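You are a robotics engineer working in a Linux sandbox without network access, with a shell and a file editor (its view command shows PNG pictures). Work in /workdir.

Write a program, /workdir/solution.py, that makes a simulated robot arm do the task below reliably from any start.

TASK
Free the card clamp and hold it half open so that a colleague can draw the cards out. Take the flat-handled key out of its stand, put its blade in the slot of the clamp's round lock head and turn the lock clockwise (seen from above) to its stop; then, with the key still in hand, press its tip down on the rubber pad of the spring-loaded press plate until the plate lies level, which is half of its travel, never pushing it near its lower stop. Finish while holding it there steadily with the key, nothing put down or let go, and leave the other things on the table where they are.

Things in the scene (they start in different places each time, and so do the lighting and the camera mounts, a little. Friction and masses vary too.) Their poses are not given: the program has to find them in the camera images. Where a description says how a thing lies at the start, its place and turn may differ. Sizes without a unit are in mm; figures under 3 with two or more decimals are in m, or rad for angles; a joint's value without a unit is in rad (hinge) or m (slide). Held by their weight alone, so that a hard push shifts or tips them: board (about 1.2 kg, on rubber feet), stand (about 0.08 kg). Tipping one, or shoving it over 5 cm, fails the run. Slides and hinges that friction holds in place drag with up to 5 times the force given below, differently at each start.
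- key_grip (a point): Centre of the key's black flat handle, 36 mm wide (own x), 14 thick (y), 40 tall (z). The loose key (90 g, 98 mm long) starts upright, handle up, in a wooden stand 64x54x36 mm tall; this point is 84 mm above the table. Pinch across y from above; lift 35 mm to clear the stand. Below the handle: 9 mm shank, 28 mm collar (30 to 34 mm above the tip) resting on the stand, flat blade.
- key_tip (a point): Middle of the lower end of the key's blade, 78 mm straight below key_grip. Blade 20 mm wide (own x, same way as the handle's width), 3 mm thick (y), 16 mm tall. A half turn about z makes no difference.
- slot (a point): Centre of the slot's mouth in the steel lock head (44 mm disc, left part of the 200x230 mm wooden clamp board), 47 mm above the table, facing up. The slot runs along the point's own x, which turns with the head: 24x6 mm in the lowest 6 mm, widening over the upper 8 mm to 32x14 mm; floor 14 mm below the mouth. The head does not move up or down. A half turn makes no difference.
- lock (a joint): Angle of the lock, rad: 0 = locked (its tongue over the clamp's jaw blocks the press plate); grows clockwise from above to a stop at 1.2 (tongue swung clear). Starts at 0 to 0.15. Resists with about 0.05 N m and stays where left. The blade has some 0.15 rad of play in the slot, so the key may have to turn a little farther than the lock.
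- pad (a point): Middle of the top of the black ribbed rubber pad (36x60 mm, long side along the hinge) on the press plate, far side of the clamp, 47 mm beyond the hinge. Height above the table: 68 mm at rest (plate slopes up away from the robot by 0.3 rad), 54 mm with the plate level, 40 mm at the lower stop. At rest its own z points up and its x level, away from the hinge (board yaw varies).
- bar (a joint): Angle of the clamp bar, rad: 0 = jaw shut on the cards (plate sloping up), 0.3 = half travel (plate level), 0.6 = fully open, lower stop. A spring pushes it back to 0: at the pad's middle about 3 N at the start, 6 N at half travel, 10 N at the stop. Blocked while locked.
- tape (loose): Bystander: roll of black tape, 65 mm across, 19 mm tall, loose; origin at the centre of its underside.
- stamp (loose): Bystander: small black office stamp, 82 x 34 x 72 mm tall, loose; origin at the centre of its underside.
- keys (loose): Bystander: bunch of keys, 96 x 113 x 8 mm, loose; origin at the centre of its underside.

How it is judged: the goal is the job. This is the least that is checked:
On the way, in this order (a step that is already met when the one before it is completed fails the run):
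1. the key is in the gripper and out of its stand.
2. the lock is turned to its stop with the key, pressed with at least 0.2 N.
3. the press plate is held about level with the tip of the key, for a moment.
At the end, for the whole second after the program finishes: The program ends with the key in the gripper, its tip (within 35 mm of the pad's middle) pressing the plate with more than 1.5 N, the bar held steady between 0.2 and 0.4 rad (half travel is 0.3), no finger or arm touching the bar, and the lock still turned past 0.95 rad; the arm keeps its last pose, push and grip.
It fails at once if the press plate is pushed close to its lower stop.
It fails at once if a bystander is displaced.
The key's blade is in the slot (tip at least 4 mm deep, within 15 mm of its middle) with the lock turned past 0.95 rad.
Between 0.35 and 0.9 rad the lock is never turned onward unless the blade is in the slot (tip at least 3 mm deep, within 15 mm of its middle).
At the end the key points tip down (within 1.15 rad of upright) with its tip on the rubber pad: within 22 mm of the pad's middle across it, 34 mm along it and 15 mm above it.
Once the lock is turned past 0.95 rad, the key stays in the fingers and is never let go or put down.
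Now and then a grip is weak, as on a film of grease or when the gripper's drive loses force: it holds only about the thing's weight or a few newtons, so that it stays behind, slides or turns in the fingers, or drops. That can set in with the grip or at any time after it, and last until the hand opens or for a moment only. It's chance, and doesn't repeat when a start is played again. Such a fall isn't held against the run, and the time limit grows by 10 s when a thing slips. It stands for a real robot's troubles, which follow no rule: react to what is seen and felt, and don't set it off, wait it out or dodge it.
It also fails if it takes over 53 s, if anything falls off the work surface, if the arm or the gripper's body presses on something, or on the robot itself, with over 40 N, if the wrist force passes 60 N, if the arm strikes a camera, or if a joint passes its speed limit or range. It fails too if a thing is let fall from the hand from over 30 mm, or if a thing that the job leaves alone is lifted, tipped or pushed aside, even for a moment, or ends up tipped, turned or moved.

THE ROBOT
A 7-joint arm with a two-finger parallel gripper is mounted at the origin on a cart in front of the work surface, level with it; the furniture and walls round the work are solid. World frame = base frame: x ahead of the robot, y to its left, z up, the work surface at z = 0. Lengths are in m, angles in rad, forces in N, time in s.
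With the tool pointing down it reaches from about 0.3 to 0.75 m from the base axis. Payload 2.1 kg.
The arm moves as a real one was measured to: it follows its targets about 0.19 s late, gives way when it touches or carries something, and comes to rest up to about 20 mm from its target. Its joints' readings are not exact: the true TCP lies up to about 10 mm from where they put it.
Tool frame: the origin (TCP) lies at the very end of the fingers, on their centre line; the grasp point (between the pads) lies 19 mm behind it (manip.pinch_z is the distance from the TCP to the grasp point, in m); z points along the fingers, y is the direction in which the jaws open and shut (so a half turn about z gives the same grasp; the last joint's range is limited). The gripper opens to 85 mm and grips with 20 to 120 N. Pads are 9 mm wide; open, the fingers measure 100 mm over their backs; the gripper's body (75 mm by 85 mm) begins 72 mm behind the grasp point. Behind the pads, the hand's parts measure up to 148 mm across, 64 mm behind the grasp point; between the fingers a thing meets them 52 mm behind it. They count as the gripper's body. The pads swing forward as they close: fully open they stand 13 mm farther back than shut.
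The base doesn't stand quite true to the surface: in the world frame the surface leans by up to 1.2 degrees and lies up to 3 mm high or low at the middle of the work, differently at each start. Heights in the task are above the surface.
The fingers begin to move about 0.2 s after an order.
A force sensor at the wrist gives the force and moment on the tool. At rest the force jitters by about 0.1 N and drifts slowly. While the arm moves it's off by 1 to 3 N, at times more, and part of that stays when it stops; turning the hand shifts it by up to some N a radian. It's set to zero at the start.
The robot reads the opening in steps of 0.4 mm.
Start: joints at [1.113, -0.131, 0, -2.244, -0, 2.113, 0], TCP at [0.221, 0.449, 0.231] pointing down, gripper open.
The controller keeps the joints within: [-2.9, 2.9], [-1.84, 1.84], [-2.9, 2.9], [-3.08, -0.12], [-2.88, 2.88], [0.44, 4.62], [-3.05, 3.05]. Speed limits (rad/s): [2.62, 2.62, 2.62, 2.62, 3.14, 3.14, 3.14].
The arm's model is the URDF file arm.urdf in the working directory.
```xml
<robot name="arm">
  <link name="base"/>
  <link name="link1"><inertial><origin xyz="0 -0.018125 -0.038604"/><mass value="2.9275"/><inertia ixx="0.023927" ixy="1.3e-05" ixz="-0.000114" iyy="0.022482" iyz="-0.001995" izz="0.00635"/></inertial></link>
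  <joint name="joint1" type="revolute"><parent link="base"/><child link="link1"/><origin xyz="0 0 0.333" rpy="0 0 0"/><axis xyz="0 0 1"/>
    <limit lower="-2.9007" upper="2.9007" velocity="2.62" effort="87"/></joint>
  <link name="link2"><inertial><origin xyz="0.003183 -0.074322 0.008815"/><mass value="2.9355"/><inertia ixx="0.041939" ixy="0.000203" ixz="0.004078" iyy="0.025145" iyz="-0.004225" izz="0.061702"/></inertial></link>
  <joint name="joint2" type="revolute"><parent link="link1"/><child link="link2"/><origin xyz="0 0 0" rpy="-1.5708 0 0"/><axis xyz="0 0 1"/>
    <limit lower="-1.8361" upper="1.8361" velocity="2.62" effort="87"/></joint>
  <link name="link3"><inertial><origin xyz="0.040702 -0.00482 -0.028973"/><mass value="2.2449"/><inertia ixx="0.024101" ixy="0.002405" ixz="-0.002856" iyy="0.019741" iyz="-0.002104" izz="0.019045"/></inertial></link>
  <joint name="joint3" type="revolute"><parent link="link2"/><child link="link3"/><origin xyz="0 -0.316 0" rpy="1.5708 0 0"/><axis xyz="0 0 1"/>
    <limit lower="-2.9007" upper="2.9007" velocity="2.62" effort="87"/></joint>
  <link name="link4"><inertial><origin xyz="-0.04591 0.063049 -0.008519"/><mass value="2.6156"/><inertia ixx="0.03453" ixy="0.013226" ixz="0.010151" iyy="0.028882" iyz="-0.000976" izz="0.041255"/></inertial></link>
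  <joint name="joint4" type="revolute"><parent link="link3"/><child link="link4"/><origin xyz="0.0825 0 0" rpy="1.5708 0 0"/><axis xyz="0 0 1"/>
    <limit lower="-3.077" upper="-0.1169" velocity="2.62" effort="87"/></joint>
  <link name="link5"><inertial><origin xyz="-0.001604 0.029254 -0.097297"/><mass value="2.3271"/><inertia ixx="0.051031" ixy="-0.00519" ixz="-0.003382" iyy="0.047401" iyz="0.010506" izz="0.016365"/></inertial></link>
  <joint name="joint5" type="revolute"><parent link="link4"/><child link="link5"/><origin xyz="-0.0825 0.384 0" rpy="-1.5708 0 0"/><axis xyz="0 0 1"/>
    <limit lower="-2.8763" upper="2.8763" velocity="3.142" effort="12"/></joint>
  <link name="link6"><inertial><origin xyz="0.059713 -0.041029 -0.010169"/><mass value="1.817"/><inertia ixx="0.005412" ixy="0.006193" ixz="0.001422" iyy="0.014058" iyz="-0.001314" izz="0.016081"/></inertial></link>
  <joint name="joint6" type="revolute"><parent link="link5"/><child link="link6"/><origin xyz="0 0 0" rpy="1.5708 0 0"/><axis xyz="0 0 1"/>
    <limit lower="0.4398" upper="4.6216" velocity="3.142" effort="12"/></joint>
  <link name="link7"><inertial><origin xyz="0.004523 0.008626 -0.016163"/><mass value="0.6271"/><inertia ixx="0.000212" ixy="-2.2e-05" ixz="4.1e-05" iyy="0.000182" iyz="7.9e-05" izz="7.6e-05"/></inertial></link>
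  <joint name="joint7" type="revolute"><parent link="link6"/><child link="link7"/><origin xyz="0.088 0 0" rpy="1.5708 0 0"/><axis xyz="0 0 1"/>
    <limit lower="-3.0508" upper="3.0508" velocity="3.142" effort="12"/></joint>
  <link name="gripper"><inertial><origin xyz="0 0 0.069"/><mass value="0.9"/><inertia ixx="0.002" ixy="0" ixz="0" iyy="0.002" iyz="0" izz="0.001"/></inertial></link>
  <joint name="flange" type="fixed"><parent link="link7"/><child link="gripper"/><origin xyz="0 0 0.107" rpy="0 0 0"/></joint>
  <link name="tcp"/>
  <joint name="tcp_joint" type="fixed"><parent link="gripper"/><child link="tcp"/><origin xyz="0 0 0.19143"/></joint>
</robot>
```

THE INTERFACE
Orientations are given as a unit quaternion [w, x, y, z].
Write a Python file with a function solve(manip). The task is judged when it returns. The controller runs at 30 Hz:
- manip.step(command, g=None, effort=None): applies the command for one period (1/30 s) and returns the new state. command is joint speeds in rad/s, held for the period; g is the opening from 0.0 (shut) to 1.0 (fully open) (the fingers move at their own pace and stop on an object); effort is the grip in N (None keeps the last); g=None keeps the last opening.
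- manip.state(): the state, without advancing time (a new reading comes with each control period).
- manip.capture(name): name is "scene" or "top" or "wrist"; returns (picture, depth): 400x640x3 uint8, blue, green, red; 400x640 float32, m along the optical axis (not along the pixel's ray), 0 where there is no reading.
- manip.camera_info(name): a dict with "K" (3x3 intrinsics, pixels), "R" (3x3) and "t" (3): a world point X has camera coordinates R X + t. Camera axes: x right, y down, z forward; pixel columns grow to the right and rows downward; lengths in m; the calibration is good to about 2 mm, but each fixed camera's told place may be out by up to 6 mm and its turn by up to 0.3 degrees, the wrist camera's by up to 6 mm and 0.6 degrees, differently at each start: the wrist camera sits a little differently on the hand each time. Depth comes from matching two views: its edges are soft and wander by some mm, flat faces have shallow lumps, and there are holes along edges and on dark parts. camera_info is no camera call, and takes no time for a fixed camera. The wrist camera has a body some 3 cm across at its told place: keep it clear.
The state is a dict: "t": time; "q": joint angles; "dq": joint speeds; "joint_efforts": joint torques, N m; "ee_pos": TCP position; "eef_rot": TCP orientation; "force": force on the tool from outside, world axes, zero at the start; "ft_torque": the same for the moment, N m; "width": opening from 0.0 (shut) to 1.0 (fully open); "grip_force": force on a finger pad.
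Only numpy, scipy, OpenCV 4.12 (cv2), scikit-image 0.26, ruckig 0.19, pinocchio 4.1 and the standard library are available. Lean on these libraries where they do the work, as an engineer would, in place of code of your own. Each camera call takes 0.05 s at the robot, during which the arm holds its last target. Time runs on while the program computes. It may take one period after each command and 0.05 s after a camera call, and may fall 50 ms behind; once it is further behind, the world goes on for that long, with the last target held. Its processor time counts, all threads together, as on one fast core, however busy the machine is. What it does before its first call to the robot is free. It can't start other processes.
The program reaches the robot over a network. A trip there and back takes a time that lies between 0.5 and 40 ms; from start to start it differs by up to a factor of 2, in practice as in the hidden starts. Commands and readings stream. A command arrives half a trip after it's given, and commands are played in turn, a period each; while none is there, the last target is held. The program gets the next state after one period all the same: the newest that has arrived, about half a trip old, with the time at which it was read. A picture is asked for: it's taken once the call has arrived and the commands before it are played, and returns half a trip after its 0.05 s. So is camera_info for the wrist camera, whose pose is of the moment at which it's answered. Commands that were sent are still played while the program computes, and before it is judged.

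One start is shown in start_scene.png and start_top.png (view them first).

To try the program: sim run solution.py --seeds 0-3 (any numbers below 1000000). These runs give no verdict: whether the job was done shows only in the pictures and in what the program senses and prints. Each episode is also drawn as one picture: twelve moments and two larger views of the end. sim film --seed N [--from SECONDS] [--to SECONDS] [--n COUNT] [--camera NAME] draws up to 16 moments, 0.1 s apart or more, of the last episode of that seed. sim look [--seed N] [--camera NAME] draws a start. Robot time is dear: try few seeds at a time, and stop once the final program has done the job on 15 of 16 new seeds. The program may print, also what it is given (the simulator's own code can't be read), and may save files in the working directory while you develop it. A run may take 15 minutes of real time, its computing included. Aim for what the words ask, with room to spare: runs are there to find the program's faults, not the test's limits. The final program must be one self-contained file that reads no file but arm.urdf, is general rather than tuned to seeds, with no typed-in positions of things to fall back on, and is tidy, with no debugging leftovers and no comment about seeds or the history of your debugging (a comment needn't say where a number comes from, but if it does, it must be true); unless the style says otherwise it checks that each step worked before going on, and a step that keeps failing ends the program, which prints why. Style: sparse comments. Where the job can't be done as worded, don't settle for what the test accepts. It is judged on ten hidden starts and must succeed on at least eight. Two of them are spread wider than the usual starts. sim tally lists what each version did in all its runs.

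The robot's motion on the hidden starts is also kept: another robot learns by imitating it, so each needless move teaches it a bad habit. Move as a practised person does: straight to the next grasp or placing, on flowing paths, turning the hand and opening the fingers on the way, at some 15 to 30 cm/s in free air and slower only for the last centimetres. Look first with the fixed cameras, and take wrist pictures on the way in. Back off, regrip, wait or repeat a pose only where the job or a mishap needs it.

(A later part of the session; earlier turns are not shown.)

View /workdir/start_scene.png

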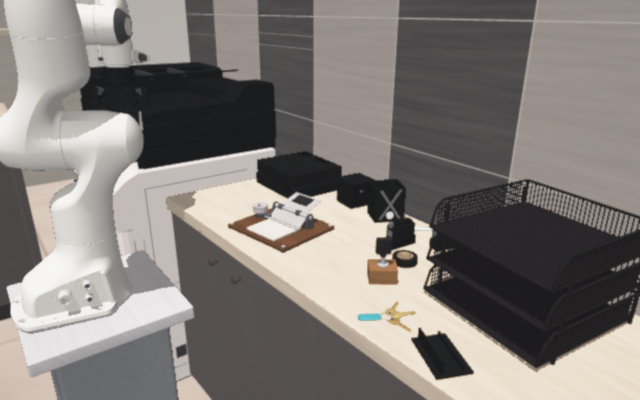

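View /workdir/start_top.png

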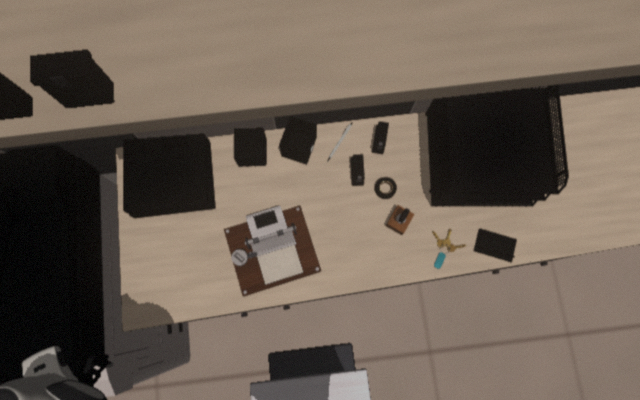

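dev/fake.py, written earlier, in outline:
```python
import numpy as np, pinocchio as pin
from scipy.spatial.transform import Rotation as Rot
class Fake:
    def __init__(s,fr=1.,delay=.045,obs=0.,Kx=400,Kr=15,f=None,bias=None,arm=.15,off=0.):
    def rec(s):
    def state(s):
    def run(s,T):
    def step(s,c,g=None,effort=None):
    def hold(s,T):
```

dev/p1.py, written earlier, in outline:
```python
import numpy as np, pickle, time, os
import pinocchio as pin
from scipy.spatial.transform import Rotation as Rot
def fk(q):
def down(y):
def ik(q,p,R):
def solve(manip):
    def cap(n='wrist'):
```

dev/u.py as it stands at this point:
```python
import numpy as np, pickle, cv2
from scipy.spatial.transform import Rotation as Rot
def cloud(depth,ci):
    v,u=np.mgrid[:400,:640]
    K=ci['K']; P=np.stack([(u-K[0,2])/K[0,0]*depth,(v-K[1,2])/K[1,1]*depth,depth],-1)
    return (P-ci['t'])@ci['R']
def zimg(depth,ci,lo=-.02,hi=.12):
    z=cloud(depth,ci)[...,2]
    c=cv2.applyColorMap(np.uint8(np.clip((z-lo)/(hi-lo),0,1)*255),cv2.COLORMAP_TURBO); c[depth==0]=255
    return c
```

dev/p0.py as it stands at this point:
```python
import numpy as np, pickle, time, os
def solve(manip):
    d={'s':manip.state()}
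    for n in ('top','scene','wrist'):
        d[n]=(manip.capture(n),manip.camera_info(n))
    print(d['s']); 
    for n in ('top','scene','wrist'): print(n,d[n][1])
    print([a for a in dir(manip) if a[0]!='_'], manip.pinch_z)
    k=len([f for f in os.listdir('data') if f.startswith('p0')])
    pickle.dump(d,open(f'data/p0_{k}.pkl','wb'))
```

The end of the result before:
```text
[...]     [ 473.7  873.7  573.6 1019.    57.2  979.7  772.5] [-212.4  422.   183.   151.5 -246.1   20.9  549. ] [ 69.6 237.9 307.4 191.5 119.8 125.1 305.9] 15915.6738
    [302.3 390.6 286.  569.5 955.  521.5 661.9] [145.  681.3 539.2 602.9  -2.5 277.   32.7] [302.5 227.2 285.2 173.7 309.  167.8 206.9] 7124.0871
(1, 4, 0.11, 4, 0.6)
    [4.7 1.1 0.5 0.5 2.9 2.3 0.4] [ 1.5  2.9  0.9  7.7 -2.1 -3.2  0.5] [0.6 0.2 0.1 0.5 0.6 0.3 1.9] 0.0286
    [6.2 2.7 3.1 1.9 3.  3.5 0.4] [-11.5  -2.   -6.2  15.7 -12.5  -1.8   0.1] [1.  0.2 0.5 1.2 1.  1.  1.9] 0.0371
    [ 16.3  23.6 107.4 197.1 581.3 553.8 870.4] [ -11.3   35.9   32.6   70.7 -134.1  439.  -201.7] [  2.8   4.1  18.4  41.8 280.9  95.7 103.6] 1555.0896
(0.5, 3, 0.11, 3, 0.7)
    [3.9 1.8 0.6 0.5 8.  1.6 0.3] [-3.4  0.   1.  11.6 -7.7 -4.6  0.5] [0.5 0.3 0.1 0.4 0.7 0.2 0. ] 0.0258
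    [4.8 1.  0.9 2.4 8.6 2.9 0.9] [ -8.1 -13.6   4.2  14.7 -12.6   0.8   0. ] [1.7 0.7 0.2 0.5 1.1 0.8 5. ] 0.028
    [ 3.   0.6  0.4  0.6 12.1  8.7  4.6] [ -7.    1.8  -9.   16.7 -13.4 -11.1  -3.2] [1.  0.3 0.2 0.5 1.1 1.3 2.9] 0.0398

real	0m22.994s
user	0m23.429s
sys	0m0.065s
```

```bash
cd /workdir; cat > dev/ctl.py <<'E'
import sys;sys.path.insert(0,'dev')
from fake import *
from p1 import fk,down
import ruckig
np.set_printoptions(linewidth=200,suppress=True,precision=1)
def run(m,kp,ki,am,lag,ff,lam=4):
    qt=m.q.copy();qr=qt.copy();o=ruckig.Ruckig(4,1/30);i=ruckig.InputParameter(4);out=ruckig.OutputParameter(4)
    i.current_position=[*fk(qt)[0],1.113];i.synchronization=ruckig.Synchronization.Phase
    H=[np.array(i.current_position)]*10;I=np.zeros(6);res=[];C=[];fr=np.zeros(7);dq0=np.zeros(7)
    def go(g,v,hold=0,blend=0):
        nonlocal qt,qr,I,fr,dq0
        i.target_position=g;i.max_velocity=[v,v,v,1.3];i.max_acceleration=[.6,.6,.6,3];i.max_jerk=[2.5,2.5,2.5,15]
        n=0
        while n<=hold:
            r=o.update(i,out);out.pass_to_input(i)
            if r==ruckig.Result.Finished:n+=1
            x=np.array(out.new_position);vv=np.array(out.new_velocity);H.append(x)
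            if np.linalg.norm(x[:3]-g[:3])<blend:break
            s=m.state();p,R=fk(s['q']);xe=H[-1-lag]
            e=np.r_[xe[:3]-p,pin.log3(down(xe[3])@R.T)]
            I+=ki*e/30/(1+(np.linalg.norm(vv[:3])/.1)**2)
            c=kp*e+I;q0=qr.copy()
            for k in range(2):
                a,B=fk(qr);J=pin.computeFrameJacobian(M,D,qr,F,pin.LOCAL_WORLD_ALIGNED);cc=[0,1,3,4,5,6]
                qr[cc]+=np.linalg.solve(J[:,cc],np.r_[x[:3]-a,pin.log3(down(x[3])@B.T)])
            Ji=np.zeros((7,6));Ji[cc]=np.linalg.inv(J[:,cc])
            dq=Ji@np.r_[vv[:3],0,0,vv[3]];ddq=(dq-dq0)*30;dq0=dq
            K=J.T*np.array([350]*3+[13]*3)@J+np.diag([40,30,50,25,35,25,10]);B=J.T*np.array([37,37,37,2,2,2])@J+np.diag([4,6,5,5,3,2,1])
            Mm=pin.crba(M,D,qr);Mm=np.triu(Mm)+np.triu(Mm,1).T
            fr+=.4*(ff*np.array([1.2,1.1,0,.9,.6,.55,.45])*np.tanh((dq+lam*Ji@e)/.015)-fr)
            q=qr+Ji@c+np.linalg.solve(K,fr+B@dq+am*Mm@ddq)
            C.append((q-qt)*30);m.step(C[-1]);qt=q
        p,R=fk(m.q);res.append(np.r_[(p-g[:3])*1e3,np.linalg.norm(pin.log3(down(g[3])@R.T))*1e2])
    go([.58,-.25,.15,-.3],.3,blend=.03);res.pop()
    go([.585,-.262,.125,-.3],.15,3);go([.583,-.26,.065,-.3],.1,4);go([.583,-.26,.065,-.3],.1,15)
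    go([.583,-.26,.11,-.3],.15,2);go([.55,.19,.15,.7],.3,blend=.03);res.pop();go([.555,.185,.12,.7],.1,3);go([.553,.187,.105,.7],.05,3);go([.553,.187,.105,-.6],.05,3)
    return np.array(res),np.abs(np.diff(C,axis=0)).mean()
for P in [(0,3,1,3,0),(0,3,1,3,.7,0),(.3,3,1,3,.7,0),(.3,3,1,3,.7,2),(.3,3,1,3,.7,4),(.3,3,1,2,.7,2),(.5,3,1,3,.9,2),(.3,3,.5,3,.7,2),(.3,2,1,3,.8,3)]:
    print(P)
    for kw in (dict(obs=0),dict(obs=.02,delay=.06,Kx=280,Kr=12,arm=.03,f=[1.7,1.2,.3,.8,.8,.55,.5],bias=[0,1,0,-1,0,0,0]),dict(fr=.6,obs=.02,delay=.06)):
        r,j=run(Fake(**kw),*P);print('   ',np.linalg.norm(r[:,:2],axis=1),r[:,2],r[:,3],round(j,4))
E
time python dev/ctl.py
```

```text
(0, 3, 1, 3, 0)
    [1.9 3.6 0.5 3.4 1.4 3.6 1.2] [ 2.2 -0.7 -1.7 -2.3  2.  -0.2  0.7] [0.8 0.5 0.2 0.8 0.5 0.5 2.7] 0.0179
    [5.2 0.5 0.3 1.5 6.3 3.6 0.6] [-1.3 -3.8 -4.4  1.1  0.7 -1.5  1.5] [0.5 0.4 0.3 0.8 1.2 0.7 2.8] 0.018
    [2.  1.3 0.7 3.1 3.1 2.8 0.3] [-0.8 -1.2 -1.7  1.4 -0.8 -1.3  0.2] [0.5 0.2 0.2 0.4 0.6 0.1 0.9] 0.0179
(0, 3, 1, 3, 0.7, 0)
    [1.6 1.8 0.4 2.2 0.7 1.3 0. ] [ 0.4  1.  -0.2 -0.1 -0.1  0.7 -0.4] [0.3 0.2 0.4 0.4 0.5 0.1 2.5] 0.0217
    [5.3 1.2 1.  2.6 6.6 1.8 0. ] [-1.3 -2.5 -2.5  2.1 -0.9 -1.8  0.6] [0.5 0.3 0.3 0.2 1.1 0.4 2.5] 0.0219
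    [3.  1.  0.4 0.6 2.3 2.4 1.4] [-2.5 -0.6  1.1  2.  -2.5  2.  -0.2] [0.2 0.5 0.2 0.8 0.6 0.5 0.7] 0.0219
(0.3, 3, 1, 3, 0.7, 0)
    [1.6 1.  0.5 1.7 1.7 0.4 0.6] [ 0.5  2.1  1.1 -1.7  0.4  0.4  0.3] [0.3 0.2 0.3 0.3 0.4 0.4 2. ] 0.0213
    [2.5 0.7 0.2 0.9 4.2 1.5 0.3] [-2.  -2.9 -2.9  3.2 -1.4 -0.5  0.4] [0.4 0.1 0.1 0.3 0.5 0.2 2. ] 0.0215
    [1.8 0.2 0.2 1.1 2.4 1.8 1.4] [-1.9 -0.5 -0.3  2.1 -2.5  0.5 -0. ] [0.4 0.2 0.1 0.6 0.4 0.4 0.6] 0.0217
(0.3, 3, 1, 3, 0.7, 2)
    [1.5 0.8 0.4 1.2 1.6 0.4 0.4] [ 0.5  2.   1.2 -1.3  0.3  0.9 -0. ] [0.3 0.2 0.3 0.3 0.3 0.4 2. ] 0.0213
    [2.6 0.7 0.1 0.8 4.1 1.8 0.2] [-2.  -3.1 -2.6  2.8 -1.9 -0.6 -0.1] [0.4 0.1 0.1 0.2 0.6 0.1 2. ] 0.0222
    [1.  0.8 0.1 1.3 2.  1.  1. ] [-1.4 -0.2 -0.2  1.7 -1.9 -1.6  0.3] [0.2 0.3 0.2 0.4 0.3 0.4 0. ] 0.0227
(0.3, 3, 1, 3, 0.7, 4)
    [1.4 0.6 0.2 1.  1.4 0.5 0.2] [ 0.6  2.   1.2 -1.2  0.1  1.1  0.1] [0.4 0.4 0.2 0.2 0.3 0.4 2. ] 0.0216
    [2.7 0.7 0.5 0.7 4.1 2.1 0.3] [-2.  -3.3 -1.8  2.7 -2.  -0.6 -0.5] [0.4 0.2 0.1 0.2 0.6 0.1 1.9] 0.0229
    [0.8 0.9 0.2 1.4 1.6 0.6 0.4] [-1.1  0.3  0.3  1.3 -1.4 -2.7 -0.3] [0.2 0.2 0.1 0.2 0.3 0.3 0.3] 0.0245
(0.3, 3, 1, 2, 0.7, 2)
    [1.2 0.8 0.8 2.5 2.  1.  0.4] [-1.1 -0.3 -0.3  1.3 -1.5  0.8 -0. ] [0.2 0.2 0.2 0.2 0.2 0.6 0.5] 0.0223
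    [4.9 0.8 0.7 1.1 4.  2.6 0.5] [-3.5 -5.3 -1.6  5.2 -3.6 -0.6 -0.1] [0.9 0.4 0.5 0.2 1.1 0.5 4.3] 0.023
    [2.8 0.9 0.4 1.  1.9 1.1 0.9] [-2.6 -1.2  1.4  3.9 -3.3 -3.6  0.4] [0.4 0.3 0.1 0.3 0.4 0.3 1.3] 0.0239
(0.5, 3, 1, 3, 0.9, 2)
    [1.6 0.5 0.4 0.8 2.  0.1 0.3] [ 0.6  2.4  1.  -0.9 -0.3  0.2  0.1] [0.7 0.2 0.3 0.1 0.3 0.2 1.8] 0.0229
    [1.2 1.2 1.1 0.5 1.5 2.  0.4] [-2.5 -3.2 -0.8  3.3 -1.7 -1.4 -0.7] [0.5 0.4 0.3 0.1 0.5 0.4 1.7] 0.0238
    [1.  0.5 0.4 0.5 1.2 0.6 1.1] [-0.4  0.5  0.2  0.9 -1.2 -3.  -0.9] [1.  0.4 0.1 0.3 0.2 0.2 0.5] 0.0279
(0.3, 3, 0.5, 3, 0.7, 2)
    [1.9 1.2 0.6 2.8 3.2 1.1 0.4] [-0.1 -0.  -0.   2.5 -2.1 -0.2  0.5] [0.4 0.3 0.3 0.3 0.4 0.4 2. ] 0.0182
    [1.4 1.1 1.5 0.4 1.5 2.2 0.4] [-2.6 -6.1  0.2  7.4 -4.6  0.5  0.4] [0.3 0.4 0.4 0.4 0.4 0.1 2.1] 0.019
    [0.9 0.5 0.6 0.3 3.1 0.5 1.2] [-2.8 -0.8  0.9  5.4 -4.  -4.7 -0.3] [0.1 0.2 0.1 0.1 0.3 0.2 0.1] 0.0202
(0.3, 2, 1, 3, 0.8, 3)
    [1.2 0.4 0.1 1.1 1.8 0.2 0.3] [ 0.1  1.9  1.4 -0.8 -0.5  0.7  0.2] [0.5 0.3 0.2 0.2 0.4 0.3 1.6] 0.0222
    [1.4 1.8 0.7 0.8 4.4 0.5 0.2] [-2.2 -2.6 -2.6  1.7 -0.5 -1.  -0.8] [0.3 0.3 0.1 0.2 0.6 0.3 1.9] 0.023
    [0.6 0.6 0.4 0.8 2.  0.5 0.3] [-1.3 -0.3 -0.   1.7 -1.7 -2.5  0.5] [0.4 0.2 0.1 0.2 0.3 0.3 0.2] 0.025

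real	0m22.134s
user	0m22.526s
sys	0m0.122s
```

```bash
cd /workdir; cat > dev/a2.py <<'E'
import sys;sys.path.insert(0,'dev')
from u import *
np.set_printoptions(linewidth=220,suppress=True,precision=1)
log,pics=pickle.load(open('data/p1.pkl','rb'))
d=pickle.load(open('data/p0_0.pkl','rb'))
L=[(p[0],p[1],p[2]) for p in pics[:6]]+[(*d['wrist'],d['s'])]
out=[]
for (im,dp),ci,s in [L[k] for k in (0,1,4,5,6)]:
    R=Rot.from_quat(s['eef_rot'],scalar_first=True).as_matrix()
    T=(cloud(dp,ci)-s['ee_pos'])@R*1000
    row=[]
    for sl in (np.s_[230:300,150:230],np.s_[230:300,355:435]):
        c=cv2.applyColorMap(np.uint8(np.clip((dp-.12)/.06,0,1)*255),cv2.COLORMAP_TURBO);c[dp==0]=255
        cx=cv2.applyColorMap(np.uint8(np.clip((T[...,0]+12)/24,0,1)*255),cv2.COLORMAP_TURBO);cx[dp==0]=255
        row+=[im[sl],c[sl],cx[sl]]
    out.append(np.hstack(row))
    m=(dp>0)&(dp<.19)
    for sg in (1,-1):
        k=m&(T[...,1]*sg>30)&(T[...,2]>-35)&(T[...,2]<0)&(abs(T[...,0])<15)
        P=T[k];print(sg,len(P),np.percentile(P[:,0],[5,25,50,95]),np.percentile(P[:,1]*sg,[2,10,50,90,98]),np.percentile(P[:,2],[90,98,99.5]))
cv2.imwrite('m.png',cv2.resize(np.vstack(out),None,fx=4,fy=4,interpolation=cv2.INTER_NEAREST))
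E
python dev/a2.py
```

View /workdir/m.png

```text
1 477 [-2.3 -1.4  0.6  8.8] [45.9 46.1 46.9 52.  68.2] [-15.6  -3.8  -2.3]
-1 333 [-4.  -1.6 -1.1  7.4] [39.  39.2 40.8 45.5 55.2] [-16.   -6.4  -3.9]
1 439 [-3.2 -1.5  0.1  8.4] [45.8 46.1 47.  52.1 66.4] [-16.2  -9.9  -5.6]
-1 332 [-4.2 -1.7 -1.2  7.6] [39.  39.2 41.  44.8 53.5] [-16.   -5.8  -2.2]
1 478 [-3.4 -1.5  0.2  9.5] [45.8 46.1 47.2 53.1 70.4] [-16.3  -8.5  -5.3]
-1 335 [-3.2 -1.8 -1.3  9.5] [39.  39.1 40.9 45.5 58.2] [-14.9  -3.2  -0.6]
1 472 [-2.7 -1.4  0.3  9.2] [45.8 46.  47.  51.9 69. ] [-16.1  -4.2  -3. ]
-1 341 [-4.5 -1.8 -1.2  8.1] [38.9 39.1 40.9 45.2 53.5] [-12.3  -4.1  -1.8]
1 436 [-3.   0.2  1.5  9. ] [40.7 40.9 42.6 46.8 59.5] [-15.2  -5.2  -2.3]
-1 353 [-3.7  0.   0.6  9.7] [43.8 44.  45.8 50.3 60.7] [-16.1  -9.   -2.6]
```

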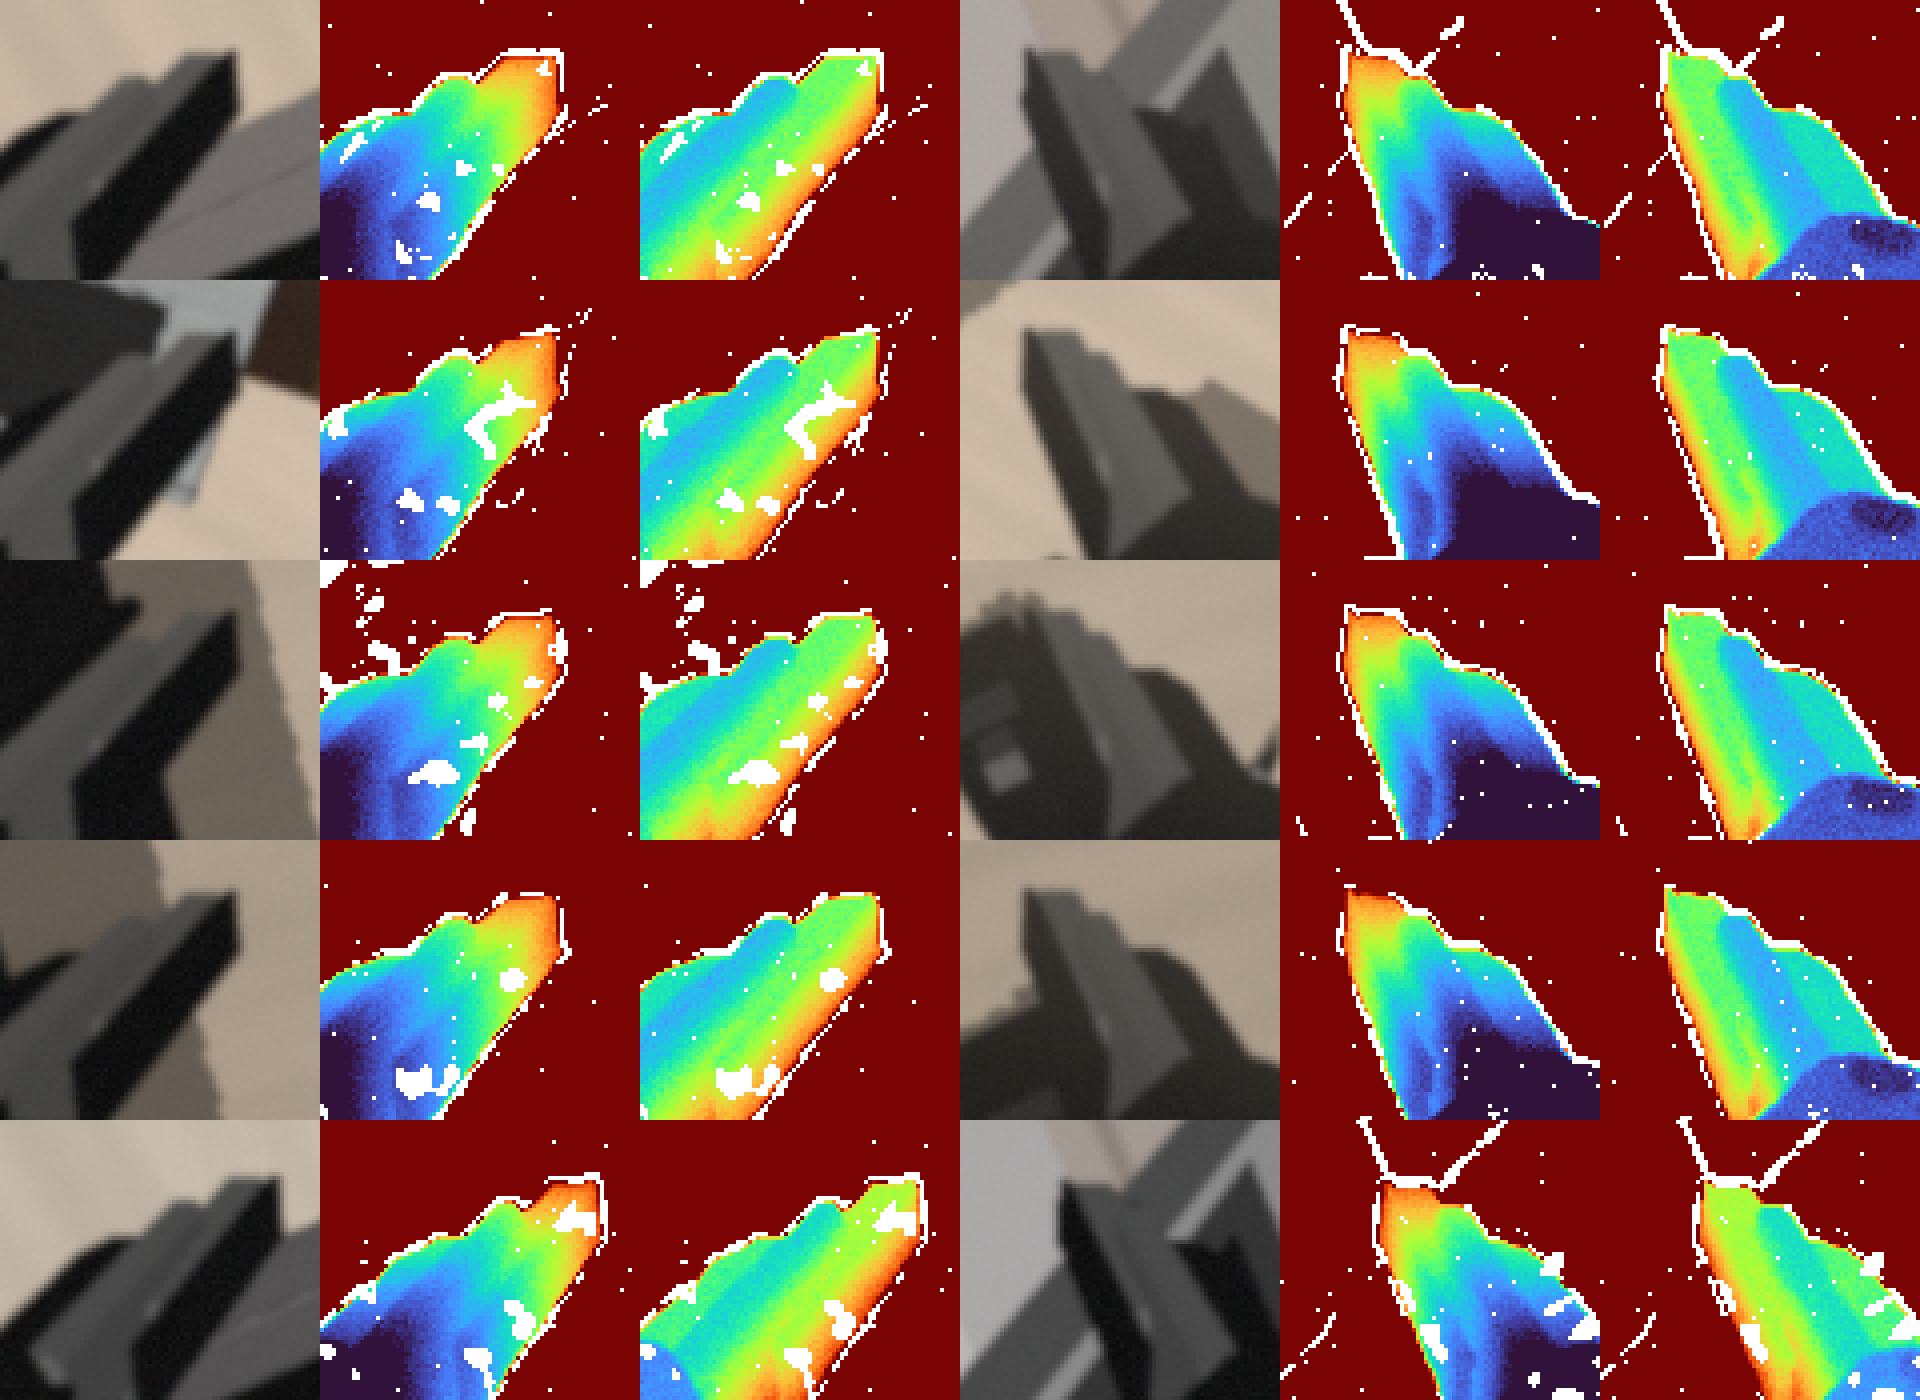

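```bash
cd /workdir; cat > solution.py <<'E'
"""Take the key from its stand, unlock the card clamp and hold its press plate level."""
from collections import deque

import cv2
import numpy as np
import pinocchio as pin
import ruckig
from scipy.optimize import least_squares
from scipy.special import expit

DT = 1 / 30
UP = np.array([0.0, 0.0, 1.0])

# Heights above the table and sizes, m.
STAND_TOP, HANDLE_TOP, KEY_GRIP, KEY_TIP = 0.036, 0.104, 0.084, 0.006
SLOT_MOUTH, SLOT_DEPTH = 0.047, 0.014
PAD_REST, PAD_LEVEL, PAD_ARM = 0.068, 0.054, 0.047
CARRY = 0.095
HANDLE_THICKNESS, FULL_OPENING = 0.014, 0.085
LOCK_TRAVEL, PLATE_SLOPE = 1.2, 0.3

GRIP_FORCE = 80.0
READY_OPENING = 0.5


class Failure(Exception):
    pass


def heading(yaw):
    return np.array([np.cos(yaw), np.sin(yaw), 0.0])


def nearest_half_turn(yaw, near):
    return near + (yaw - near + np.pi / 2) % np.pi - np.pi / 2


def hand_rotation(yaw, pitch):
    return pin.rpy.rpyToMatrix(np.pi, pitch, yaw)


# ---------------------------------------------------------------- vision

def rectangle(x, y, length, width):
    return np.maximum(np.abs(x) - length / 2, np.abs(y) - width / 2)


def handle_shape(x, y):
    return rectangle(x, y, 0.036, 0.012)


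def stand_shape(x, y):
    return rectangle(x, y, 0.064, 0.054)


def pad_shape(x, y):
    return rectangle(x, y, 0.035, 0.060)


def head_shape(x, y):
    return np.maximum(np.hypot(x, y) - 0.022, -rectangle(x, y, 0.029, 0.011))


def fit_plane(points, tolerances, plane=None):
    """Robust fit of z = a x + b y + c."""
    rows = np.c_[points[:, :2], np.ones(len(points))]
    if plane is None:
        plane = np.array([0.0, 0.0, np.median(points[:, 2])])
    for tolerance in tolerances:
        near = np.abs(rows @ plane - points[:, 2]) < tolerance
        plane = np.linalg.lstsq(rows[near], points[near, 2], rcond=None)[0]
    return plane


class View:
    """One picture as world points, with their heights above the table seen in it."""

    def __init__(self, picture, depth, intrinsics, camera, hand=None):
        self.picture, self.K, self.camera, self.hand = picture, intrinsics, camera, hand
        self.valid = depth > 0
        rows, cols = depth.shape
        u = np.float32((np.arange(cols) - intrinsics[0, 2]) / intrinsics[0, 0])
        v = np.float32((np.arange(rows) - intrinsics[1, 2]) / intrinsics[1, 1])
        local = cv2.merge([depth * u, depth * v[:, None], depth])
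        self.points = cv2.transform(local, camera.homogeneous[:3])
        sample = self.points[::6, ::6][self.valid[::6, ::6]]
        sample = sample[(np.abs(sample[:, 2]) < 0.03) & (sample[:, 0] > 0.3) & (np.abs(sample[:, 1]) < 0.55)]
        if len(sample) < 200:
            raise Failure("the table is not in view")
        self.table = fit_plane(sample, (0.012, 0.007, 0.004, 0.003))
        a, b, c = self.table
        self.height = cv2.transform(self.points, np.array([[-a, -b, 1.0, -c]]))

    def at_height(self, xy, height):
        return np.array([xy[0], xy[1], self.table @ [xy[0], xy[1], 1.0] + height])

    def rectify(self, image, centre, height, grid):
        """Resample an image on a level grid at the given height; zero outside the picture."""
        x, y = centre[0] + grid[0], centre[1] + grid[1]
        world = np.stack([x, y, self.table[0] * x + self.table[1] * y + self.table[2] + height], -1)
        pixel = (world - self.camera.translation) @ self.camera.rotation @ self.K.T
        return cv2.remap(image, np.float32(pixel[..., :2] / pixel[..., 2:]), None, cv2.INTER_LINEAR)

    def face(self, height, drop):
        """+1 where a face at this height is seen, -1 where the view passes it, 0 where hidden."""
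        known = self.valid & (self.height < height + 2 * drop)
        return np.clip((self.height - (height - drop)) * (2 / drop), -1, 1) * known

    def find(self, evidence, shape, size, height, near, reach, yaws):
        """Place, yaw and match (up to 1) of a level outline in an evidence image."""
        step, rim = 0.001, 0.005
        half, span = round((size + rim) / step), round(reach / step)
        grid = np.mgrid[-half - span:half + span + 1, -half - span:half + span + 1] * step
        patch = np.mgrid[-half:half + 1, -half:half + 1] * step
        seen = self.rectify(evidence, near, height, grid)

        def distance(x, y, yaw):
            c, s = np.cos(yaw), np.sin(yaw)
            return shape(c * x + s * y, c * y - s * x)

        best = None
        for yaw in yaws:
            d = distance(*patch, yaw)
            template = np.float32(np.where(d < 0, 1, -1) * (d < rim))
            _, score, _, (j, i) = cv2.minMaxLoc(cv2.matchTemplate(seen, template, cv2.TM_CCORR))
            score /= np.abs(template).sum()
            if best is None or score > best[0]:
                best = score, (i - span) * step, (j - span) * step, yaw
        score, *pose = best
        used = (np.abs(distance(grid[0] - pose[0], grid[1] - pose[1], pose[2])) < 0.004) & (seen != 0)
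        if used.sum() > 30:
            x, y, value = grid[0][used], grid[1][used], seen[used]
            pose = least_squares(
                lambda p: (2 * expit(-distance(x - p[0], y - p[1], p[2]) / 0.0006) - 1 - value) * np.abs(value),
                pose, x_scale=[1e-3, 1e-3, 0.05], xtol=1e-4, ftol=1e-3, max_nfev=8).x
        return self.at_height(near[:2] + pose[:2], height), pose[2], score


ALL_YAWS = np.linspace(0, np.pi, 12, endpoint=False)


def yaws_about(yaw):
    return yaw + np.array([-0.2, 0.0, 0.2])


def blobs(mask, smallest):
    count, labels, stats, _ = cv2.connectedComponentsWithStats(np.uint8(mask))
    order = 1 + np.argsort(-stats[1:count, cv2.CC_STAT_AREA])
    return [labels == i for i in order if stats[i, cv2.CC_STAT_AREA] >= smallest]


def bounding_rectangle(points):
    """Centre, long side, short side and yaw of the long side."""
    centre, (a, b), angle = cv2.minAreaRect(np.float32(points[:, :2]))
    return np.array(centre), max(a, b), min(a, b), np.radians(angle) + (np.pi / 2 if b > a else 0)


def wood_mask(view):
    colour = np.log(cv2.blur(view.picture, (2, 2)).astype(np.float32) + 6)
    redness = colour[..., 2] - colour[..., 0]
    x, y = view.points[..., 0], view.points[..., 1]
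    work = view.valid & (x > 0.25) & (x < 0.85) & (np.abs(y) < 0.55)
    table = np.median(redness[work & (np.abs(view.height) < 0.004)])
    return work & (redness > table + 0.3)


def survey_stand(view, wood):
    for blob in blobs(wood & (np.abs(view.height - STAND_TOP) < 0.012), 80):
        centre, length, width, yaw = bounding_rectangle(view.points[blob])
        if abs(length - 0.064) < 0.02 and abs(width - 0.054) < 0.02:
            stand, yaw, _ = view.find(view.face(STAND_TOP, 0.014), stand_shape, 0.043, STAND_TOP,
                                      centre, 0.008, [yaw, yaw + np.pi / 2])
            return stand, yaw
    raise Failure("the key's stand was not found")


def survey_clamp(view, wood, stand):
    """The slot with its yaw, and the pad with the yaw of the board."""
    apart = np.linalg.norm(view.points[..., :2] - stand[:2], axis=-1) > 0.05
    parts = [view.points[b] for b in blobs(wood & apart & (view.height > 0.004) & (view.height < 0.025), 120)]
    if not parts:
        raise Failure("the clamp board was not found")
    parts = [p for p in parts if np.linalg.norm(p.mean(0) - parts[0].mean(0)) < 0.22]
    centre, length, width, yaw = bounding_rectangle(np.vstack(parts))
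    if abs(length - 0.23) > 0.025 or abs(width - 0.2) > 0.025:
        raise Failure("the clamp board was not recognised")
    raised = view.points[view.valid & (np.abs(view.height - PAD_REST) < 0.012)][:, :2] - centre
    plate = np.median(raised[np.linalg.norm(raised, axis=1) < 0.1], axis=0)
    yaw = nearest_half_turn(yaw + np.pi / 2, np.arctan2(plate[1], plate[0]))

    grey = np.log(cv2.cvtColor(view.picture, cv2.COLOR_BGR2GRAY).astype(np.float32) + 6)
    around = view.rectify(grey, centre + plate, PAD_REST, np.mgrid[-25:26, -25:26] * 0.0015)
    dark, bright = np.percentile(around, [10, 90])
    darkness = np.float32(np.clip((dark + bright - 2 * grey) / (bright - dark), -1, 1))
    pad, _, pad_match = view.find(darkness, pad_shape, 0.035, PAD_REST, centre + plate, 0.025, [yaw])
    slot, slot_yaw, slot_match = view.find(view.face(SLOT_MOUTH, 0.006), head_shape, 0.022, SLOT_MOUTH,
                                           centre + 0.08 * heading(yaw + np.pi / 2)[:2], 0.035, ALL_YAWS)
    if min(pad_match, slot_match) < 0.25:
        raise Failure("the lock head or the pad was not found")
    return slot, slot_yaw, pad, yaw


def mount_error(view):
    """Shift of the wrist camera's points, in the tool frame, read off the open finger pads."""
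    near = np.linalg.norm(view.points - view.hand.translation, axis=-1) < 0.09
    near = cv2.erode(np.uint8(near & view.valid), np.ones((3, 3), np.uint8)) > 0
    points = (view.points[near] - view.hand.translation) @ view.hand.rotation
    points = points[(points[:, 2] > -0.04) & (np.abs(points[:, 0]) < 0.016)]
    inner, flank = [], []
    for side in (1, -1):
        finger = points[points[:, 1] * side > 0.03]
        if len(finger) < 60:
            raise Failure("the fingers are not seen by the wrist camera")
        across = finger[:, 1] * side
        inner.append(np.percentile(across, 10))
        flank.append(np.percentile(finger[across < inner[-1] + 0.004, 0], 15))
    return np.array([np.mean(flank) + 0.0045, (inner[0] - inner[1]) / 2, 0.0])


# ---------------------------------------------------------------- motion

class Arm:
    """Steers a point of the hand along jerk-limited paths in (x, y, z, yaw, pitch)."""

    # Approximate impedance and friction of the servo, used as feedforward.
    TOOL_STIFFNESS = np.array([350.0] * 3 + [13.0] * 3)
    TOOL_DAMPING = np.array([37.0] * 3 + [2.0] * 3)
    JOINT_STIFFNESS = np.diag([40.0, 30, 50, 25, 35, 25, 10])
    JOINT_DAMPING = np.diag([4.0, 6, 5, 5, 3, 2, 1])
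    FRICTION = np.array([1.0, 0.9, 0.0, 0.7, 0.5, 0.45, 0.35])
    STEERED = [0, 1, 3, 4, 5, 6]
    DELAY = 3

    def __init__(self, manip):
        self.manip = manip
        self.model = pin.buildModelFromUrdf("arm.urdf")
        self.data = self.model.createData()
        self.tcp = self.model.getFrameId("tcp")
        self.state = manip.state()
        self.q_path = np.array(self.state["q"])
        self.q_sent = self.q_path.copy()
        self.dq_path, self.friction, self.trim = np.zeros(7), np.zeros(7), np.zeros(6)
        self.point = np.zeros(3)
        self.opening, self.yielding, self.unsettled = 1.0, False, 0

        hand = self.hand()
        _, pitch, yaw = pin.rpy.matrixToRpy(hand.rotation)
        self.planner, self.plan, self.planned = ruckig.Ruckig(5, DT), ruckig.InputParameter(5), ruckig.OutputParameter(5)
        self.plan.synchronization = ruckig.Synchronization.Phase
        self.plan.current_position = [*hand.translation, yaw, pitch]
        self.plan.max_acceleration = [0.6, 0.6, 0.6, 3.0, 2.0]
        self.plan.max_jerk = [2.5, 2.5, 2.5, 15.0, 10.0]
        self.recent = deque([hand] * (self.DELAY + 1), self.DELAY + 1)
        self.resting = 0

        info = manip.camera_info("wrist")
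        self.wrist_K = info["K"]
        self.mount = hand.inverse() * pin.SE3(info["R"], info["t"]).inverse()

    def hand(self, q=None):
        pin.framesForwardKinematics(self.model, self.data, np.asarray(self.state["q"] if q is None else q))
        return self.data.oMf[self.tcp].copy()

    @property
    def position(self):
        return self.hand().act(self.point)

    @property
    def pose(self):
        return np.array(self.plan.current_position)

    @property
    def goal(self):
        return np.array(self.plan.target_position)

    @property
    def gap(self):
        return self.state["width"] * FULL_OPENING

    def steer_point(self, point):
        pose = self.pose
        shift = np.r_[hand_rotation(*pose[3:]) @ (point - self.point), 0, 0]
        self.plan.current_position = pose + shift
        self.point = point

    def aim(self, position, yaw=None, pitch=None, speed=0.28, turn=1.3):
        pose = self.pose
        self.plan.target_position = [*position, pose[3] if yaw is None else yaw, pose[4] if pitch is None else pitch]
        offset = np.abs(position - pose[:3])
        share = np.maximum(offset / max(np.linalg.norm(offset), 1e-6), 0.5)
        self.plan.max_velocity = [*(speed * share), turn, 0.8]
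        self.resting = 0

    def move(self, position, yaw=None, pitch=None, speed=0.28, turn=1.3, within=0.0, until=None):
        """Head for a pose; return on arrival, or still moving when `within` reach or `until` holds."""
        self.aim(position, yaw, pitch, speed, turn)
        while self.resting <= self.DELAY:
            if np.linalg.norm(self.pose[:3] - position) < within or (until and until()):
                return False
            self.tick()
        return True

    def halt(self, pose=None):
        pose = self.pose if pose is None else pose
        self.plan.current_velocity = self.plan.current_acceleration = [0.0] * 5
        self.dq_path = np.zeros(7)
        self.aim(pose[:3], *pose[3:], speed=0.05)

    def wait(self, seconds, until=None):
        for _ in range(round(seconds / DT)):
            if until and until():
                return True
            self.tick()
        return False

    def tick(self):
        finished = self.planner.update(self.plan, self.planned) == ruckig.Result.Finished
        self.planned.pass_to_input(self.plan)
        self.resting = self.resting + 1 if finished else 0
        pose = self.pose
        rotation = hand_rotation(*pose[3:])
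        wanted = pin.SE3(rotation, pose[:3] - rotation @ self.point)
        self.recent.append(wanted)

        def difference(a, b):
            return np.r_[a.translation - b.translation, pin.log3(a.rotation @ b.rotation.T)]

        q = self.q_path.copy()
        inverse = np.zeros((7, 6))
        for _ in range(2):
            jacobian = pin.computeFrameJacobian(self.model, self.data, q, self.tcp, pin.LOCAL_WORLD_ALIGNED)
            inverse[self.STEERED] = np.linalg.inv(jacobian[:, self.STEERED])
            q += inverse @ difference(wanted, self.hand(q))
        dq = (q - self.q_path) / DT
        ddq = (dq - self.dq_path) / DT
        self.q_path, self.dq_path = q, dq

        error = difference(self.recent[0], self.hand()) * (not self.yielding)
        speed = np.linalg.norm(self.plan.current_velocity[:3])
        self.unsettled = max(self.unsettled - 1, 0)
        if not self.unsettled:
            self.trim += 2.5 * DT * error / (1 + (speed / 0.1) ** 2)
        self.trim = np.clip(self.trim, -self.TRIM_LIMIT, self.TRIM_LIMIT)
        sliding = self.FRICTION * np.tanh((dq + 3 * inverse @ error) / 0.015)
        self.friction += 0.4 * (sliding - self.friction)

        stiffness = jacobian.T * self.TOOL_STIFFNESS @ jacobian + self.JOINT_STIFFNESS
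        damping = jacobian.T * self.TOOL_DAMPING @ jacobian + self.JOINT_DAMPING
        torque = pin.crba(self.model, self.data, q) @ ddq + damping @ dq + self.friction
        target = q + inverse @ (self.trim + 0.3 * error) + np.linalg.solve(stiffness, torque)
        command = np.clip((target - self.q_sent) / DT, -1.9, 1.9)
        self.q_sent += command * DT
        self.state = self.manip.step(command, self.opening, GRIP_FORCE)

    TRIM_LIMIT = np.array([0.02] * 3 + [0.08] * 3)

    def look(self):
        before = self.state
        picture, depth = self.manip.capture("wrist")
        self.state = self.manip.state()
        self.unsettled = 5
        # The picture dates from the start of the camera's 0.05 s.
        share = np.clip(1 - 0.05 / max(self.state["t"] - before["t"], 0.05), 0, 1)
        hand = self.hand(before["q"] + share * (self.state["q"] - before["q"]))
        return View(picture, depth, self.wrist_K, hand * self.mount, hand)

    def look_from_above(self):
        info = self.manip.camera_info("top")
        return View(*self.manip.capture("top"), info["K"], pin.SE3(info["R"], info["t"]).inverse())


# ---------------------------------------------------------------- the job

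class Job:
    def __init__(self, manip):
        self.arm = Arm(manip)
        self.pinch = manip.pinch_z

    def run(self):
        arm = self.arm
        arm.mount.translation = arm.mount.translation - mount_error(arm.look())
        view = arm.look_from_above()
        wood = wood_mask(view)
        self.stand, self.stand_yaw = survey_stand(view, wood)
        self.slot, self.slot_yaw, pad, self.board_yaw = survey_clamp(view, wood, self.stand)
        self.slot_to_pad = pad - self.slot
        print('survey', self.stand, self.stand_yaw, self.slot, self.slot_yaw, pad, self.board_yaw)
        self.take_key()
        self.insert_key()
        self.turn_lock()
        self.press_plate()

    def find_key(self, near, yaw, reach):
        view = self.arm.look()
        top, yaw, match = view.find(view.face(HANDLE_TOP, 0.005), handle_shape, 0.02, HANDLE_TOP, near, reach, yaws_about(yaw))
        print('key', self.arm.state['t'], top, yaw, match, view.find(view.face(STAND_TOP, 0.003), stand_shape, 0.043, STAND_TOP, top, .006, [yaw]))
        if match < 0.35:
            raise Failure("the key was not found in its stand")
        return top, yaw

    def take_key(self):
        arm = self.arm
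        yaw = nearest_half_turn(self.stand_yaw, np.arctan2(self.stand[1], self.stand[0]))
        top = self.stand + (HANDLE_TOP - STAND_TOP) * UP
        arm.move(top + 0.045 * UP, yaw, 0.0, within=0.25)
        arm.opening = READY_OPENING
        arm.move(top + 0.045 * UP, yaw, 0.0, within=0.02)
        top, yaw = self.find_key(top, yaw, 0.035)
        arm.move(top + 0.01 * UP, yaw, speed=0.12, within=0.005)
        top, yaw = self.find_key(top, yaw, 0.008)
        arm.move(top - (HANDLE_TOP - KEY_GRIP + self.pinch) * UP, yaw, speed=0.1)
        print('grasp err', arm.position - arm.goal[:3])
        tip = top - (HANDLE_TOP - KEY_TIP) * UP
        arm.opening = 0.0
        arm.wait(1.5, lambda: arm.state["grip_force"] > 0.5 * GRIP_FORCE)
        held = arm.hand().actInv(tip)
        print('held', held, arm.gap)
        arm.look()
        arm.steer_point(held * [1, 0, 1])
        arm.move(tip + (CARRY - KEY_TIP) * UP, speed=0.2, until=lambda: arm.position[2] > tip[2] + 0.035)

    def find_slot(self, reach, yaws):
        view = self.arm.look()
        slot, yaw, match = view.find(view.face(SLOT_MOUTH, 0.003), head_shape, 0.022, SLOT_MOUTH, self.slot, reach, yaws)
        print('slot', self.arm.state['t'], slot, yaw, match)
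        self.slot, self.slot_yaw = slot, nearest_half_turn(yaw, self.slot_yaw)

    def insert_key(self):
        arm = self.arm
        self.slot_yaw = nearest_half_turn(self.slot_yaw, np.arctan2(self.slot[1], self.slot[0]) + 0.3)
        arm.move(self.slot + (CARRY - SLOT_MOUTH) * UP, self.slot_yaw, within=0.045)
        self.find_slot(0.035, ALL_YAWS)
        arm.move(self.slot + 0.012 * UP, self.slot_yaw, speed=0.15, within=0.004)
        self.find_slot(0.008, [self.slot_yaw])
        free = arm.state["force"][2]
        arm.move(self.slot - (SLOT_DEPTH + 0.006) * UP, self.slot_yaw, speed=0.04, until=lambda: arm.state["force"][2] > free + 3)
        print('inserted', arm.position - self.slot, arm.state['force'])
        arm.yielding = True
        arm.halt(np.r_[arm.pose[:2], arm.position[2], arm.pose[3:]])

    def turn_lock(self):
        arm = self.arm
        start = arm.pose[3]
        t0 = arm.state['ft_torque'][2]
        arm.move(arm.goal[:3], start - 1.6, turn=0.9, until=lambda: arm.pose[3] < start - 0.95)
        drag = arm.state['ft_torque'][2]
        arm.move(arm.goal[:3], start - 1.6, turn=0.4, until=lambda: arm.state['ft_torque'][2] > drag + 0.2)
        yaw = pin.rpy.matrixToRpy(arm.hand().rotation)[2]
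        print('turned', arm.state['t'], start - yaw, t0, drag, arm.state['ft_torque'])
        arm.halt()
        arm.move(arm.goal[:3], yaw + 0.07)

    def press_plate(self):
        arm = self.arm
        pad = self.slot + self.slot_to_pad
        arm.move(self.slot + (PAD_REST + 0.012 - SLOT_MOUTH) * UP, speed=0.15, until=lambda: arm.position[2] > self.slot[2] + 0.006)
        arm.yielding = False
        arm.move(pad + 0.016 * UP, speed=0.2, within=0.04)
        self.find_slot(0.008, ALL_YAWS)
        arm.move(pad + 0.012 * UP, speed=0.2, within=0.004)
        arm.look()
        arm.move(pad - (PAD_REST - PAD_LEVEL) * UP, speed=0.04)
        for i in range(3):
            arm.wait(0.5)
            print('press', arm.position - arm.goal[:3], arm.state['force'])
            arm.look()


def solve(manip):
    try:
        Job(manip).run()
    except Failure as failure:
        print(f"Stopped: {failure}.")
E
cat > dev/rec.py <<'E'
import sys,pickle,traceback,numpy as np
sys.dont_write_bytecode=True
ns={}
exec(compile(open('solution.py').read(),'solution.py','exec'),ns)
np.set_printoptions(precision=4,suppress=True,linewidth=200)
class Rec:
    def __init__(s,m):s.m=m;s.log=[];s.pics=[];s.pinch_z=m.pinch_z;s.info={};s.arm=None
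    def state(s):return s.m.state()
    def camera_info(s,n):s.info[n]=s.m.camera_info(n);return s.info[n]
    def step(s,c,g=None,e=None):
        r=s.m.step(c,g,e);a=sys._getframe(1).f_locals.get('self');s.arm=a
        s.log.append(dict(r,cmd=np.array(c),g=g,pose=a.pose,pos=a.hand(r['q']).act(a.point),trim=a.trim.copy()));return r
    def capture(s,n):
        b=s.m.state();r=s.m.capture(n);s.pics.append(dict(name=n,im=r[0],dp=r[1],before=b,after=s.m.state()));return r
def solve(m):
    r=Rec(m)
    try:ns['solve'](r)
    except Exception:print(traceback.format_exc())
    tag='%05d'%(abs(r.info['top']['t'][0])*1e7%1e5)
    print('tag',tag)
    pickle.dump(dict(log=r.log,pics=r.pics,info=r.info,mount=r.arm.mount.homogeneous if r.arm else None),open(f'data/r{tag}.pkl','wb'))
E
cat > dev/t1.py <<'E'
import sys,time;sys.path.insert(0,'.');sys.path.insert(0,'dev')
from u import *
from solution import *
np.set_printoptions(precision=4,suppress=True,linewidth=200)
def V(c,ci,s=None):
    return View(*c,ci['K'],pin.SE3(ci['R'],ci['t']).inverse(),None if s is None else pin.SE3(Rot.from_quat(s['eef_rot'],scalar_first=True).as_matrix(),s['ee_pos']))
for k in (0,1):
    d=pickle.load(open(f'data/p0_{k}.pkl','rb'));t=time.process_time()
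    v=V(*d['top']);w=wood_mask(v);st=survey_stand(v,w);print(st,survey_clamp(v,w,st[0]),time.process_time()-t)
    print(mount_error(V(*d['wrist'],d['s'])))
log,pics=pickle.load(open('data/p1.pkl','rb'))
for k in range(1,11):
    t=time.process_time();v=V(*pics[k][:3]);t1=time.process_time()-t
    if k<6:print(mount_error(v))
    if k in(3,4,5,6,7):
        a=v.find(v.face(HANDLE_TOP,.005),handle_shape,.02,HANDLE_TOP,np.array([.587,-.259]),.04,yaws_about(-.3));print(k,a,v.find(v.face(STAND_TOP,.003),stand_shape,.043,STAND_TOP,a[0],.006,[a[1]]))
    else:print(k,v.find(v.face(SLOT_MOUTH,.003),head_shape,.022,SLOT_MOUTH,np.array([.535,.207]),.035,ALL_YAWS))
    print('  t',t1,time.process_time()-t)
E
python dev/t1.py
```

```text
Traceback (most recent call last):
  File "/workdir/dev/t1.py", line 9, in <module>
    v=V(*d['top']);w=wood_mask(v);st=survey_stand(v,w);print(st,survey_clamp(v,w,st[0]),time.process_time()-t)
                                     ~~~~~~~~~~~~^^^^^
  File "/workdir/solution.py", line 169, in survey_stand
    centre, length, width, yaw = bounding_rectangle(view.points[blob])
                                 ~~~~~~~~~~~~~~~~~~^^^^^^^^^^^^^^^^^^^
  File "/workdir/solution.py", line 154, in bounding_rectangle
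    centre, (a, b), angle = cv2.minAreaRect(np.float32(points[:, :2]))
                            ~~~~~~~~~~~~~~~^^^^^^^^^^^^^^^^^^^^^^^^^^^
cv2.error: OpenCV(4.12.0) /io/opencv/modules/imgproc/src/convhull.cpp:143: error: (-215:Assertion failed) total >= 0 && (depth == CV_32F || depth == CV_32S) in function 'convexHull'
```

```bash
cd /workdir; sed -i 's/cv2.minAreaRect(np.float32(points\[:, :2\]))/cv2.minAreaRect(points[:, :2].copy())/' solution.py; python dev/t1.py
```

```text
(array([ 0.5214, -0.1973,  0.0374]), np.float64(0.1678534077342379)) (array([0.6349, 0.0679, 0.0531]), np.float64(-0.05743686973835036), array([ 0.6384, -0.0561,  0.0722]), np.float64(-0.6166020866602091)) 0.04929201999999999
[ 0.0035 -0.0015  0.    ]
(array([ 0.588 , -0.2584,  0.0313]), np.float64(2.8443896145394683)) (array([0.5403, 0.2002, 0.0443]), np.float64(0.5475432712040379), array([0.636 , 0.1217, 0.0635]), np.float64(0.22403493130398577)) 0.03848319
[0.0026 0.0035 0.    ]
[0.0024 0.0034 0.    ]
1 (array([0.5554, 0.1878, 0.0518]), np.float64(0.6821194659186292), np.float32(0.8290594))
  t 0.008605669999999899 0.031974079999999905
[0.0023 0.0036 0.    ]
2 (array([0.5582, 0.171 , 0.0504]), np.float64(0.6655576257879655), np.float32(0.78476644))
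  t 0.002489320000000017 0.022459650000000053
[0.0025 0.0035 0.    ]
3 (array([ 0.5942, -0.2895,  0.1115]), np.float64(-0.3022977475531611), np.float32(0.639322)) (array([ 0.5942, -0.2926,  0.0436]), np.float64(-0.32186746068256467), np.float32(0.6927433))
  t 0.003251629999999839 0.022391279999999902
[0.0025 0.0035 0.    ]
4 (array([ 0.5936, -0.2786,  0.109 ]), np.float64(-0.28993699114557203), np.float32(0.8640323)) (array([ 0.5936, -0.2811,  0.0411]), np.float64(-0.2821630362699753), np.float32(0.71398735))
  t 0.003287049999999958 0.020609569999999966
[0.0025 0.0035 0.    ]
5 (array([ 0.5934, -0.277 ,  0.1089]), np.float64(-0.3092376824587201), np.float32(0.8094344)) (array([ 0.5941, -0.2796,  0.0409]), np.float64(-0.2763666591900599), np.float32(0.7112539))
  t 0.0023209699999999778 0.019214489999999973
6 (array([ 0.5933, -0.277 ,  0.1089]), np.float64(-0.2960791441852926), np.float32(0.8571645)) (array([ 0.5941, -0.2793,  0.0409]), np.float64(-0.2845029209733428), np.float32(0.7205271))
  t 0.002222950000000168 0.011740950000000083
7 (array([ 0.5936, -0.2769,  0.1089]), np.float64(-0.29721053199547215), np.float32(0.64377856)) (array([ 0.5939, -0.2793,  0.0409]), np.float64(-0.2782687206343168), np.float32(0.63070077))
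  t 0.0031009300000000017 0.012476880000000135
8 (array([0.555 , 0.1899, 0.0518]), np.float64(0.6710806165122001), np.float32(0.80025095))
  t 0.0030997400000001285 0.008565820000000057
9 (array([0.5514, 0.1859, 0.0518]), np.float64(0.6508323259501533), np.float32(0.6371659))
  t 0.0024845700000000193 0.00784220999999996
10 (array([0.5507, 0.1834, 0.0498]), np.float64(0.6864911180377145), np.float32(0.80101466))
  t 0.003969129999999987 0.009861949999999897
```

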